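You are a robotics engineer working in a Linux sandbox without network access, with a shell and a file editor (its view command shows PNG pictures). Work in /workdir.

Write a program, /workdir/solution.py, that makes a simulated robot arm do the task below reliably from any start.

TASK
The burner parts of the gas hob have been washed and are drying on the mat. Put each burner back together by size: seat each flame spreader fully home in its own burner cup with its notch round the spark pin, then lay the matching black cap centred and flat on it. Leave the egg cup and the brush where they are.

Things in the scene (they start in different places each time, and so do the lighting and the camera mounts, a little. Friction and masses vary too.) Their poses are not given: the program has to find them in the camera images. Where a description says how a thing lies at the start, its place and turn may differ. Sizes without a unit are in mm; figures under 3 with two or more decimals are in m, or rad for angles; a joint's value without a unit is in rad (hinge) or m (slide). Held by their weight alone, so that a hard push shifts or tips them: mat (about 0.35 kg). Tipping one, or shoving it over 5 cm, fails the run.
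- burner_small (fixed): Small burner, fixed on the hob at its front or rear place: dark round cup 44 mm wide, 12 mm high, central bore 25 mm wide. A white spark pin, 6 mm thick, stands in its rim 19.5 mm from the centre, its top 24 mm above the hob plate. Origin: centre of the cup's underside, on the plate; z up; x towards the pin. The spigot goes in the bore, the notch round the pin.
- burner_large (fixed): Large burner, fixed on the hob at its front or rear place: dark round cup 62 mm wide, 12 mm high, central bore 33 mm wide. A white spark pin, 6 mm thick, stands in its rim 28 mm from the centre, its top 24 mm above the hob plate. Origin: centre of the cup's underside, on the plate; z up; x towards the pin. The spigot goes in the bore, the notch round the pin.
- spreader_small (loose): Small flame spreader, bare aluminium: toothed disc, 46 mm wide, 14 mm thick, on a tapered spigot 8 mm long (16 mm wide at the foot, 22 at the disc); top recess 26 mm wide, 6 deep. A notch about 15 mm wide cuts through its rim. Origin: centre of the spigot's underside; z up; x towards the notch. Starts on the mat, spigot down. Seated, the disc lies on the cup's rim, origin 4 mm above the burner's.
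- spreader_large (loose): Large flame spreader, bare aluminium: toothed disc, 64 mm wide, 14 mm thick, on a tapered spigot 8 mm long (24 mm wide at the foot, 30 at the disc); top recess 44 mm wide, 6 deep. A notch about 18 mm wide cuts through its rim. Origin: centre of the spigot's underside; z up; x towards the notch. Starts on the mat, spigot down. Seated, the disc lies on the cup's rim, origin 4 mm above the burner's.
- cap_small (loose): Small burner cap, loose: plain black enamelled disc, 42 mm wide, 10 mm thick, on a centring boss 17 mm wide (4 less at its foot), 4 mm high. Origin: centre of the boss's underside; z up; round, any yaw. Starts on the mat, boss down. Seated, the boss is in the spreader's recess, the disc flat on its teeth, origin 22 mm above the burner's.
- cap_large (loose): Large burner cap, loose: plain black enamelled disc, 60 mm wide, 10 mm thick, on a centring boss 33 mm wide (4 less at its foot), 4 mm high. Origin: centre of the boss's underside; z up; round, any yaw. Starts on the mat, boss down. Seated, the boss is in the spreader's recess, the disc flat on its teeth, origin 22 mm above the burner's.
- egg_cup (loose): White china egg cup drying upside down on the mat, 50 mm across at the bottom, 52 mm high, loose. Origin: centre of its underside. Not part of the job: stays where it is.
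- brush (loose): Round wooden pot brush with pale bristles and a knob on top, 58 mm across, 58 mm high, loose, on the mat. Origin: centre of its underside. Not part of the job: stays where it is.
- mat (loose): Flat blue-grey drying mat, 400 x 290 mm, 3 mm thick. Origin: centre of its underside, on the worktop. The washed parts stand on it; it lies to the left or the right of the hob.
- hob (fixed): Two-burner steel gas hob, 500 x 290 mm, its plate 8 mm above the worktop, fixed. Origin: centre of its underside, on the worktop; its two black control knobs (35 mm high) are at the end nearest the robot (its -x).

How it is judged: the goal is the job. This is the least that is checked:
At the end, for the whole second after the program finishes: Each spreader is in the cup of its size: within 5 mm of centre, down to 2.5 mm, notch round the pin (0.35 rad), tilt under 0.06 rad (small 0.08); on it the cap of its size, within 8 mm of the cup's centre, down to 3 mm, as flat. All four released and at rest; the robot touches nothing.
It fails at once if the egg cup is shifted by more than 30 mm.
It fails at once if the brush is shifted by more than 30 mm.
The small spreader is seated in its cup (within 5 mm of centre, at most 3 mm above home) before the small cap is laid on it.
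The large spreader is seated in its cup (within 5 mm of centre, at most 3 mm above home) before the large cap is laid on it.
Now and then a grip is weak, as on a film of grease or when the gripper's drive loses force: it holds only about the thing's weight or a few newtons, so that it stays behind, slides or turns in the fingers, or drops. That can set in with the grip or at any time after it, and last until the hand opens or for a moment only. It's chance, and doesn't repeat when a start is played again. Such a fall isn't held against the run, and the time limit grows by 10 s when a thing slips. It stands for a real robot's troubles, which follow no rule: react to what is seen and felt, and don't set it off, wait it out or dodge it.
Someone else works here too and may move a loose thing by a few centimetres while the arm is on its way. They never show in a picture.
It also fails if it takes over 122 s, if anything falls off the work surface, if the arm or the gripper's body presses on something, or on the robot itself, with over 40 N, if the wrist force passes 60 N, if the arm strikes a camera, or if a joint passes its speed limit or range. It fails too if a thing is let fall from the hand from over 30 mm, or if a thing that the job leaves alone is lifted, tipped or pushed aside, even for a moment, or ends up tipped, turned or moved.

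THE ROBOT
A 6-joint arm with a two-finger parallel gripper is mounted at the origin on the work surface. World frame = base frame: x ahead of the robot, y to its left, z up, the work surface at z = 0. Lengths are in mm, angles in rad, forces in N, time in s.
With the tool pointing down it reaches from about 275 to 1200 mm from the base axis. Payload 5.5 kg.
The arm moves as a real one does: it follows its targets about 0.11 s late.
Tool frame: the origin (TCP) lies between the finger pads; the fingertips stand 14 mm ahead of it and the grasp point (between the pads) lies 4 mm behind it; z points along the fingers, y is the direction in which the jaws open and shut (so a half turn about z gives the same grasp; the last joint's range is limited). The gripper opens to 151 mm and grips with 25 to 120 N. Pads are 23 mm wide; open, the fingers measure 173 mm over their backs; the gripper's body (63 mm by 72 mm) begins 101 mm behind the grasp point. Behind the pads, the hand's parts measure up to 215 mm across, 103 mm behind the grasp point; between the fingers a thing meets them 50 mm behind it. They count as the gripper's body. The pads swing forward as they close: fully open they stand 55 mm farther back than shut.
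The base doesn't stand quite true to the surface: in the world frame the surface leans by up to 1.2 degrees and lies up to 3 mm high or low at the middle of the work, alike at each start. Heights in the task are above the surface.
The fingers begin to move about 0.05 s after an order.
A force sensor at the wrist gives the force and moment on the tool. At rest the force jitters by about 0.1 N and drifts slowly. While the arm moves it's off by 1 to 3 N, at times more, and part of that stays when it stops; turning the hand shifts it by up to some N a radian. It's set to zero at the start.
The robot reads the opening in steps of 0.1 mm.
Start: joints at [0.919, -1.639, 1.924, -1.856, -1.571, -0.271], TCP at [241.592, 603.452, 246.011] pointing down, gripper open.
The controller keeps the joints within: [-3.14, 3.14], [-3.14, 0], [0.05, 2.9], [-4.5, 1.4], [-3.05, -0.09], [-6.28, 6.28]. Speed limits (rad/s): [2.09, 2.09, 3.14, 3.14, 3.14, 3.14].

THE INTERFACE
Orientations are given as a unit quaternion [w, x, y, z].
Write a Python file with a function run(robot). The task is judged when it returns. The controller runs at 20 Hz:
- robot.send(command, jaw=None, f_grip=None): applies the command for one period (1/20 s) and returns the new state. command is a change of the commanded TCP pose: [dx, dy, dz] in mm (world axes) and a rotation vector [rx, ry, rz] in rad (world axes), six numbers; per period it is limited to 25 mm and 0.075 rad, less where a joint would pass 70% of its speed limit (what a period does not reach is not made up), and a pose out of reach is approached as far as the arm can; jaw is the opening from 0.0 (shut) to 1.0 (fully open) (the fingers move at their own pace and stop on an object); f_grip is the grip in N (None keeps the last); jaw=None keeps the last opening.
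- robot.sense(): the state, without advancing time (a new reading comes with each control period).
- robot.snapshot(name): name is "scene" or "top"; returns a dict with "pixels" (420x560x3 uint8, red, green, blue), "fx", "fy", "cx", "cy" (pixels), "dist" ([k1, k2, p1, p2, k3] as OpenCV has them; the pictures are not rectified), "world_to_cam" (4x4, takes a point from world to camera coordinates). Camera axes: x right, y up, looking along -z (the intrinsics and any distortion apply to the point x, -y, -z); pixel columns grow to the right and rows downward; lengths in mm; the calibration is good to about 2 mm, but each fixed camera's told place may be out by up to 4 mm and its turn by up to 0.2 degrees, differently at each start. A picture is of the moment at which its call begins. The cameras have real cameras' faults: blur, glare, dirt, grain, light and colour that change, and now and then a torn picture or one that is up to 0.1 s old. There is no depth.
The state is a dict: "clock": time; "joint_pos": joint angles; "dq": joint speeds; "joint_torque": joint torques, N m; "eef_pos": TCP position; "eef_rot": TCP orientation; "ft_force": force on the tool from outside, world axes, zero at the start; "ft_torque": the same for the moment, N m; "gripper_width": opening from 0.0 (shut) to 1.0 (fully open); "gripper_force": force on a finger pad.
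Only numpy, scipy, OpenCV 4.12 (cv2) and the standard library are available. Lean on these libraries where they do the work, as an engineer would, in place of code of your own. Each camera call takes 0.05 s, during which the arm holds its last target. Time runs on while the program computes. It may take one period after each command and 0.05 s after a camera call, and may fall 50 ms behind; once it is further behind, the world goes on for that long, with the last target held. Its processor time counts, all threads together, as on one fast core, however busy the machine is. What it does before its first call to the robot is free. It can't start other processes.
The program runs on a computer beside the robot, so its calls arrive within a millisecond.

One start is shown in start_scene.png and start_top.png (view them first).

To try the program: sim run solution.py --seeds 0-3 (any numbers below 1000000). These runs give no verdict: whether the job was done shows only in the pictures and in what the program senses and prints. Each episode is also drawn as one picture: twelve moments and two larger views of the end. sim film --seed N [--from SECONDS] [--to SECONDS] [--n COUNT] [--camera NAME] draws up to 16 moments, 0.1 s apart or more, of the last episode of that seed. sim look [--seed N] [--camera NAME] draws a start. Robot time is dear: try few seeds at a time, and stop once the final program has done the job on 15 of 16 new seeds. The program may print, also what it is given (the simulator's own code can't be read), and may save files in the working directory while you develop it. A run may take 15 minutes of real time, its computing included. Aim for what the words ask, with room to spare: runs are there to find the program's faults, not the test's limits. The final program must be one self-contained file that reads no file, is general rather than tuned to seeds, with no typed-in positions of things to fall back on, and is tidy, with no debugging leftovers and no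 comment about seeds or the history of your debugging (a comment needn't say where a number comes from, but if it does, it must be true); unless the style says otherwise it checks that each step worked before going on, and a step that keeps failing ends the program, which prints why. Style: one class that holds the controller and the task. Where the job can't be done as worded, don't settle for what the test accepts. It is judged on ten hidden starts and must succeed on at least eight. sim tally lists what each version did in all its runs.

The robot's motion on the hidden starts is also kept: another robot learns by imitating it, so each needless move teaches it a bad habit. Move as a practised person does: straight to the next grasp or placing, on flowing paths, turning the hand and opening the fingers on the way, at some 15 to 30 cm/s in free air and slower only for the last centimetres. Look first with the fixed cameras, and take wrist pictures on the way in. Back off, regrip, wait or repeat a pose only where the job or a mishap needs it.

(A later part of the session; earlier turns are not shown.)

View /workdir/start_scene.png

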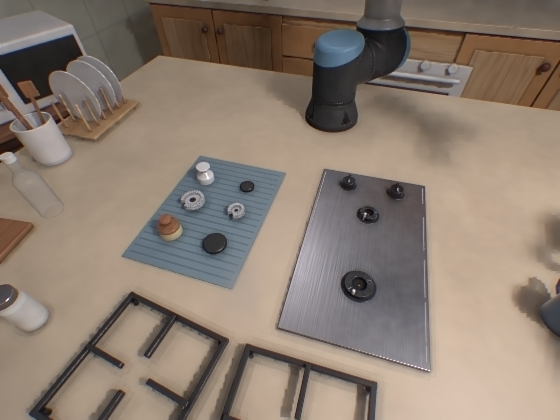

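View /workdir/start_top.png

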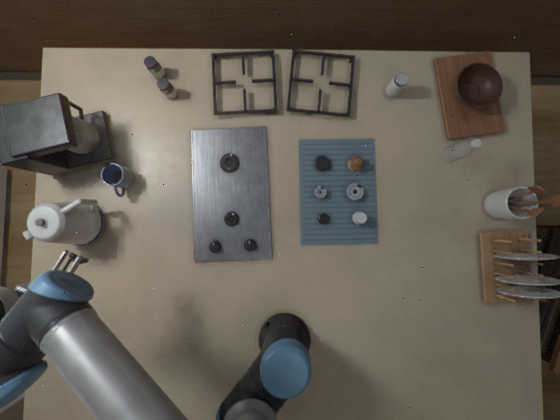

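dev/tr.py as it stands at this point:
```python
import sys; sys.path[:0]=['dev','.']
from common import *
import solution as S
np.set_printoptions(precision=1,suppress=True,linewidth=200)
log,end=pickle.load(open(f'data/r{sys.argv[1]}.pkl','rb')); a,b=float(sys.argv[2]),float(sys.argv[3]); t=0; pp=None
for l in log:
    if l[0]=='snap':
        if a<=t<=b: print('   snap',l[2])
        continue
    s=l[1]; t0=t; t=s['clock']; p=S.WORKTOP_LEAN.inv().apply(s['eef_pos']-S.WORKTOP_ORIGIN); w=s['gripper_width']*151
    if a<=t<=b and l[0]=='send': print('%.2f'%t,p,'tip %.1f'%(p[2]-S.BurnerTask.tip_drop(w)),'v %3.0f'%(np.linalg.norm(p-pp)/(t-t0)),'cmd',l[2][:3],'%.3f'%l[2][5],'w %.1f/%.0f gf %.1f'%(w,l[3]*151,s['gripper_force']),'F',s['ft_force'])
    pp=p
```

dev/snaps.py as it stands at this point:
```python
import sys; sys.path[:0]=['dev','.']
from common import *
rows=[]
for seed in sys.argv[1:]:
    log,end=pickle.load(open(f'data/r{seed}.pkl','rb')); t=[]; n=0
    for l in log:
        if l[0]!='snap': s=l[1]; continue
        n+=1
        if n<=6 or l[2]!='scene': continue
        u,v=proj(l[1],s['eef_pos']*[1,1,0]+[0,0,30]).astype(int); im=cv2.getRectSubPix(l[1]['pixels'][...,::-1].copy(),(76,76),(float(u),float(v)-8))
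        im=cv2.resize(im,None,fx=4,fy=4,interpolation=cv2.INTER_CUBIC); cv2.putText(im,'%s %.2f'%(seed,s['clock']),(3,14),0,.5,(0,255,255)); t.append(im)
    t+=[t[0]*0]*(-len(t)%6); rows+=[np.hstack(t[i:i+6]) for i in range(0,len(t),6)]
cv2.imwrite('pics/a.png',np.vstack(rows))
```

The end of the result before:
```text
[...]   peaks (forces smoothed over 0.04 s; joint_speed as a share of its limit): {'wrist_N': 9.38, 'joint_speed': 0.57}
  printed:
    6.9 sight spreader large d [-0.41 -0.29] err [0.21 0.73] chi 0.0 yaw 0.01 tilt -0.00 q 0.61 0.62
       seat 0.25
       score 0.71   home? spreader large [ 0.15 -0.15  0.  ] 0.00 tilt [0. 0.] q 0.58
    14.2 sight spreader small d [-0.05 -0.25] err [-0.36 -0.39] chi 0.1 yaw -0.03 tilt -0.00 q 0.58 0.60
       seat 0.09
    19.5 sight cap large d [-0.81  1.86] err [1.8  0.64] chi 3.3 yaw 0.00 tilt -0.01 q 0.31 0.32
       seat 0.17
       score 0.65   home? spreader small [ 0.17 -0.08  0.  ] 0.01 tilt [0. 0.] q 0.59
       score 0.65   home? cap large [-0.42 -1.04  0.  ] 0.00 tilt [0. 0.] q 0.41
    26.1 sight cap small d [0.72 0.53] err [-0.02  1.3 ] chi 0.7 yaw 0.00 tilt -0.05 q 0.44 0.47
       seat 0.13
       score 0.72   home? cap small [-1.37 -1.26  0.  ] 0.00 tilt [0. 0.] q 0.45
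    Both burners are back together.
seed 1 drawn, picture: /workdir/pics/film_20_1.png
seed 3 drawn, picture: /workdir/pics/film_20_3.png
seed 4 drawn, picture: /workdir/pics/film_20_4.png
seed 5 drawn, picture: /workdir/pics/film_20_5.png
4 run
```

```bash
cd /workdir; head -12 /tmp/o.txt; python3 dev/tr.py 1 18.0 22.3 | cut -c1-120; python3 dev/snaps.py 3 5
```

View /workdir/pics/a.png

View /workdir/pics/film_20_1.png

```text
seed 1: ran (39.63 s, 0.53 s of it while the program computed)
  peaks (forces smoothed over 0.04 s; joint_speed as a share of its limit): {'wrist_N': 26.33, 'joint_speed': 0.64}
  printed:
    7.1 sight spreader large d [3.83 4.9 ] err [-3.14 -5.11] chi 1.6 yaw -0.02 tilt 0.00 q 0.66 0.68
       seat 0.43
       score 0.70   home? spreader large [ 0.75 -0.58  0.  ] 0.00 tilt [0. 0.] q 0.68
    13.4 sight spreader small d [-0.99 -0.16] err [-0.15  0.89] chi 0.3 yaw 0.04 tilt 0.03 q 0.61 0.62
       seat 0.02
       score 0.68   home? spreader small [ 0.31 -0.19  0.  ] 0.01 tilt [0. 0.] q 0.56
    19.4 s: cap large: it slipped out of the fingers
    19.8 recover near [419.64  -8.59   0.  ] found [424.26 -45.84   0.  ] 0.77 q 0.84
    21.5 s: cap large: it slipped out of the fingers
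18.01 [428.2 288.2  16.9] tip 8.5 v   7 cmd [-0.  -0.3  1.8] 0.000 w 57.7/0 gf 26.7 F [-1.5  5.5 -1.9]
18.06 [427.9 288.   17.7] tip 9.3 v  18 cmd [-0.  -1.2  3.1] 0.000 w 57.7/0 gf 26.7 F [-1.3  6.  -2.2]
18.11 [427.8 287.4  19.6] tip 11.2 v  40 cmd [-0.1 -3.1  4.2] 0.000 w 57.7/0 gf 26.7 F [-1.   6.4 -2.4]
18.16 [427.7 285.6  22.7] tip 14.3 v  71 cmd [-0.2 -5.7  4.7] 0.000 w 57.7/0 gf 26.7 F [-1.4  6.7 -2.1]
18.21 [427.7 282.   26.7] tip 18.3 v 107 cmd [-0.3 -8.5  4.6] 0.000 w 57.7/0 gf 26.7 F [-1.2  7.5 -1.9]
18.26 [427.6 276.1  31.2] tip 22.7 v 148 cmd [ -0.3 -10.9   3.8] 0.000 w 57.7/0 gf 26.7 F [-0.6  7.7 -0.8]
18.31 [427.5 267.7  35.6] tip 27.1 v 189 cmd [ -0.4 -12.5   3. ] 0.000 w 57.7/0 gf 26.7 F [-1.1  7.4 -1.5]
18.36 [427.4 257.3  39.4] tip 31.0 v 223 cmd [ -0.4 -13.2   2.4] 0.000 w 57.7/0 gf 26.7 F [-1.3  6.3 -0.7]
18.41 [427.  245.3  42.6] tip 34.2 v 247 cmd [ -0.4 -13.3   2. ] 0.000 w 57.7/0 gf 26.7 F [-0.3  5.2 -1. ]
18.46 [426.7 232.6  45.3] tip 36.9 v 260 cmd [ -0.4 -13.4   1.7] 0.000 w 57.7/0 gf 26.7 F [-1.5  5.4 -0.8]
18.51 [426.3 219.5  47.6] tip 39.2 v 266 cmd [ -0.4 -13.4   1.6] 0.000 w 57.7/0 gf 26.7 F [-2.   5.7 -0.8]
18.56 [425.9 206.2  49.6] tip 41.2 v 269 cmd [ -0.4 -13.4   1.4] 0.000 w 57.7/0 gf 26.7 F [-2.1  4.9 -0.9]
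18.61 [425.5 192.9  51.4] tip 43.0 v 269 cmd [ -0.4 -13.4   1.3] 0.000 w 57.7/0 gf 26.7 F [-1.4  6.1 -1. ]
18.66 [425.1 179.5  53.1] tip 44.7 v 270 cmd [ -0.4 -13.4   1.2] 0.000 w 57.7/0 gf 26.7 F [-1.4  4.9 -1.6]
18.71 [424.8 166.1  54.6] tip 46.2 v 270 cmd [ -0.4 -13.4   1.2] 0.000 w 57.7/0 gf 26.7 F [-1.3  3.8 -1.2]
18.76 [424.4 152.7  56.1] tip 47.7 v 270 cmd [ -0.4 -13.4   1.1] 0.000 w 57.7/0 gf 26.7 F [-1.6  5.5 -0.5]
18.81 [423.9 139.3  57.4] tip 49.0 v 270 cmd [ -0.4 -13.5   1. ] 0.000 w 57.7/0 gf 26.7 F [-1.5  5.2 -1.2]
18.86 [423.5 125.9  58.7] tip 50.3 v 270 cmd [ -0.4 -13.5   1. ] 0.000 w 57.7/0 gf 26.7 F [-1.8  5.7 -0.5]
18.91 [423.1 112.4  59.9] tip 51.5 v 270 cmd [ -0.4 -13.5   0.9] 0.000 w 57.7/0 gf 26.7 F [-1.2  4.6 -1.5]
18.96 [422.8  99.   61.1] tip 52.7 v 270 cmd [ -0.4 -13.5   0.8] 0.000 w 57.7/0 gf 26.7 F [-1.4  5.4 -1.6]
19.01 [422.4  85.6  62.2] tip 53.8 v 270 cmd [ -0.4 -13.5   0.8] 0.000 w 57.7/0 gf 26.7 F [-2.   5.3 -1.5]
19.06 [422.   72.2  63.2] tip 54.8 v 270 cmd [ -0.4 -13.5   0.7] 0.000 w 57.7/0 gf 26.7 F [-2.1  5.  -1.9]
19.11 [421.6  58.7  64.2] tip 55.8 v 270 cmd [ -0.4 -13.5   0.7] 0.000 w 57.7/0 gf 26.7 F [-1.8  5.1 -2.2]
19.16 [421.2  45.3  65.1] tip 56.7 v 270 cmd [ -0.4 -13.5   0.6] 0.000 w 57.7/0 gf 26.7 F [-2.6  4.  -1.9]
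19.21 [420.8  31.8  66. ] tip 57.6 v 270 cmd [ -0.4 -13.5   0.6] 0.000 w 57.7/0 gf 26.7 F [-1.9  4.6 -1.3]
19.26 [420.4  18.3  66.8] tip 58.4 v 270 cmd [ -0.4 -13.5   0.5] 0.000 w 57.7/0 gf 26.7 F [-0.7  4.3 -1.8]
19.31 [420.    4.9  67.6] tip 59.2 v 270 cmd [ -0.4 -13.5   0.5] 0.000 w 57.7/0 gf 26.7 F [-1.   4.7 -1.5]
19.36 [419.6  -8.6  68.3] tip 59.7 v 270 cmd [ -0.4 -13.5   0.4] 0.000 w 56.8/0 gf 32.9 F [-0.   5.1 -6.2]
19.41 [419.2 -22.   69. ] tip 60.3 v 269 cmd [ -0.4 -13.5   0.3] 0.000 w 56.5/78 gf 26.7 F [-1.4  4.5 -1.5]
19.46 [418.8 -35.5  69.6] tip 62.2 v 270 cmd [ -0.4 -13.1   0.6] 0.000 w 62.8/78 gf 0.0 F [-0.9  4.5  0.4]
19.51 [418.5 -48.8  70.3] tip 64.8 v 267 cmd [ -0.4 -11.9   1.4] 0.000 w 70.7/78 gf 0.0 F [-1.3  5.3 -0. ]
19.56 [418.1 -61.4  71.4] tip 67.7 v 254 cmd [-0.3 -9.7  2.6] 0.000 w 77.4/78 gf 0.0 F [-1.1  3.9 -1. ]
19.61 [417.6 -72.6  73.2] tip 69.7 v 227 cmd [-0.2 -6.8  3.7] 0.000 w 77.9/78 gf 0.0 F [-2.   3.4 -0.7]
19.66 [417.3 -81.7  76. ] tip 72.5 v 191 cmd [-0.1 -3.9  4. ] 0.000 w 77.9/78 gf 0.0 F [-2.8  2.9 -0.1]
19.71 [417.1 -88.3  79.5] tip 75.9 v 148 cmd [-0.1 -1.6  3.4] 0.000 w 77.9/78 gf 0.0 F [-2.   2.5  0.2]
19.76 [417.  -92.4  83. ] tip 79.4 v 109 cmd [-0.  -0.4  2.2] 0.000 w 77.9/78 gf 0.0 F [-1.   3.3  0.6]
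19.81 [417.  -94.6  86.1] tip 82.5 v  75 cmd [-0. -0.  1.] 0.000 w 77.9/78 gf 0.0 F [-0.8  3.5  0.7]
   snap scene
   snap scene
   snap scene
20.01 [416.9 -96.   89.8] tip 86.2 v  20 cmd [0.  0.3 0.1] 0.000 w 77.9/78 gf 0.0 F [-1.4  5.1 -0.1]
   snap scene
20.11 [416.8 -95.6  89.9] tip 86.3 v   4 cmd [ 0.1  1.5 -0.5] 0.000 w 77.9/78 gf 0.0 F [-1.5  4.7  0. ]
20.16 [416.9 -94.9  89.6] tip 86.0 v  15 cmd [ 0.2  3.5 -1.4] 0.000 w 77.9/78 gf 0.0 F [-1.7  4.4  0.6]
20.21 [417.1 -93.   88.9] tip 85.3 v  42 cmd [ 0.3  6.1 -2.7] 0.000 w 77.9/78 gf 0.0 F [-1.7  4.   1. ]
20.26 [417.4 -89.1  87.1] tip 83.6 v  85 cmd [ 0.4  8.3 -4.2] 0.000 w 77.9/78 gf 0.0 F [-1.1  3.8  1. ]
20.31 [417.8 -83.1  84.1] tip 80.5 v 134 cmd [ 0.5  9.2 -5.7] 0.000 w 77.9/78 gf 0.0 F [-1.7  3.6  0.6]
20.36 [418.2 -75.5  79.7] tip 76.1 v 177 cmd [ 0.4  8.4 -6.8] 0.000 w 77.9/78 gf 0.0 F [-1.8  4.9  1.4]
20.41 [418.6 -67.4  74.1] tip 70.5 v 198 cmd [ 0.3  6.2 -7.5] 0.000 w 77.9/78 gf 0.0 F [-1.8  5.9  0.5]
20.46 [419.  -60.1  67.3] tip 63.7 v 199 cmd [ 0.2  3.6 -7.8] 0.000 w 77.9/78 gf 0.0 F [-0.5  6.4 -0.4]
20.51 [419.1 -54.5  59.9] tip 56.3 v 186 cmd [ 0.1  1.7 -7.8] 0.000 w 77.9/78 gf 0.0 F [-0.7  7.1  0.7]
   snap scene
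20.61 [418.9 -48.8  47.4] tip 43.8 v 138 cmd [ 0.1  0.5 -7.2] 0.000 w 77.9/78 gf 0.0 F [-2.3  5.1 -0. ]
20.66 [419.1 -48.   42.6] tip 39.0 v  97 cmd [ 0.   0.1 -6.4] 0.000 w 77.9/78 gf 0.0 F [-1.7  4.9  0.8]
20.71 [419.3 -47.7  37. ] tip 33.4 v 112 cmd [ 0.   0.1 -5.4] 0.000 w 77.9/78 gf 0.0 F [-1.   5.3  0.5]
20.76 [419.3 -47.5  31.3] tip 27.7 v 115 cmd [ 0.   0.1 -4.3] 0.000 w 77.9/78 gf 0.0 F [-1.7  4.9 -0.6]
20.81 [419.2 -47.4  26.2] tip 22.6 v 102 cmd [ 0.   0.1 -3.3] 0.000 w 77.9/78 gf 0.0 F [-1.8  4.8 -0.5]
20.86 [419.1 -47.3  21.9] tip 18.3 v  86 cmd [ 0.   0.  -2.3] 0.000 w 77.9/78 gf 0.0 F [-1.6  4.7 -0.9]
20.91 [419.  -47.3  18.6] tip 15.0 v  66 cmd [ 0.   0.  -1.4] 0.000 w 77.9/78 gf 0.0 F [-2.   4.6 -0.9]
20.96 [419.  -47.3  16.2] tip 12.6 v  47 cmd [ 0.   0.  -0.7] 0.000 w 77.9/78 gf 0.0 F [-1.6  5.2 -0.8]
21.01 [419.  -47.3  14.7] tip 11.1 v  30 cmd [ 0.   0.  -0.3] 0.000 w 77.9/78 gf 0.0 F [-1.3  5.5 -0.2]
21.06 [419.  -47.3  13.9] tip 10.3 v  17 cmd [ 0.  0. -0.] 0.000 w 77.9/0 gf 0.0 F [-1.5  5.   0. ]
21.11 [419.1 -47.3  13.5] tip 8.2 v   8 cmd [0. 0. 0.] 0.000 w 71.6/0 gf 0.0 F [-1.4  5.  -0.2]
21.16 [420.2 -48.7  14.3] tip 7.2 v  39 cmd [0. 0. 0.] 0.000 w 64.0/0 gf 12.4 F [ -2.9 -11.3  19.3]
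21.21 [421.5 -50.2  15.4] tip 7.0 v  46 cmd [0. 0. 0.] 0.000 w 57.7/0 gf 25.7 F [ -1.8 -12.5  17.6]
21.26 [421.5 -50.2  15.5] tip 7.0 v   1 cmd [0. 0. 0.] 0.000 w 57.7/0 gf 25.6 F [ -1.4 -12.6  18.2]
21.31 [421.5 -50.2  15.5] tip 7.1 v   0 cmd [-0.  -0.   0.2] 0.000 w 57.7/0 gf 25.4 F [ -1.3 -12.7  17.6]
21.36 [421.4 -50.1  15.5] tip 7.1 v   2 cmd [-0.  -0.   0.7] 0.000 w 57.7/0 gf 24.3 F [  0.2 -12.5  13.7]
21.41 [421.2 -49.7  15.7] tip 7.2 v  10 cmd [-0.  -0.2  1.8] -0.000 w 57.6/0 gf 24.5 F [ 2.4 -5.4  8.8]
21.46 [420.6 -48.9  16.1] tip 7.6 v  22 cmd [-0.1 -1.1  3.2] -0.000 w 57.3/0 gf 26.2 F [0.6 3.8 0.8]
21.51 [419.4 -48.4  17.2] tip 8.7 v  34 cmd [-0.1 -2.9  4.5] -0.000 w 57.3/78 gf 26.7 F [-2.2  6.6 -3.6]
21.56 [418.9 -49.6  20. ] tip 12.9 v  63 cmd [-0.2 -5.1  5.4] -0.000 w 63.7/78 gf 0.0 F [-1.8  6.2 -0.9]
21.61 [418.7 -52.8  24.4] tip 19.1 v 108 cmd [-0.3 -6.7  6.2] -0.000 w 71.7/78 gf 0.0 F [-2.2  6.  -0.4]
21.66 [418.6 -57.6  29.8] tip 26.1 v 145 cmd [-0.3 -6.9  6.9] -0.000 w 77.7/78 gf 0.0 F [-1.3  6.4 -0.1]
21.71 [418.5 -63.6  36.1] tip 32.5 v 173 cmd [-0.2 -5.7  7.9] -0.000 w 77.9/78 gf 0.0 F [-1.7  5.2  0.3]
21.76 [418.4 -69.5  43.2] tip 39.6 v 186 cmd [-0.2 -3.6  8.9] -0.000 w 77.9/78 gf 0.0 F [-1.3  4.2 -0.4]
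21.81 [418.3 -74.4  51.2] tip 47.6 v 188 cmd [-0.1 -1.6  9.1] -0.000 w 77.9/78 gf 0.0 F [-1.6  4.1  0.4]
21.86 [418.2 -77.8  59.8] tip 56.3 v 185 cmd [-0.  -0.5  8.3] -0.000 w 77.9/78 gf 0.0 F [-1.7  3.7  0.9]
21.91 [418.3 -79.7  68.4] tip 64.9 v 176 cmd [-0.  -0.1  6.3] 0.000 w 77.9/78 gf 0.0 F [-2.4  3.6  0.7]
21.96 [418.3 -80.6  76.1] tip 72.5 v 154 cmd [-0.  -0.1  4. ] 0.000 w 77.9/78 gf 0.0 F [-1.5  4.9  1. ]
22.01 [418.4 -80.9  82.1] tip 78.5 v 120 cmd [-0. -0.  2.] 0.000 w 77.9/78 gf 0.0 F [-1.3  5.2  1. ]
22.06 [418.4 -81.1  86.1] tip 82.6 v  81 cmd [-0.  -0.   0.7] 0.000 w 77.9/78 gf 0.0 F [-1.   4.8  1.3]
   snap scene
   snap scene
   snap scene
22.26 [418.1 -80.9  89.9] tip 86.3 v  19 cmd [-0.2 -0.3  0.2] 0.000 w 77.9/78 gf 0.0 F [-1.1  5.5 -0. ]
```

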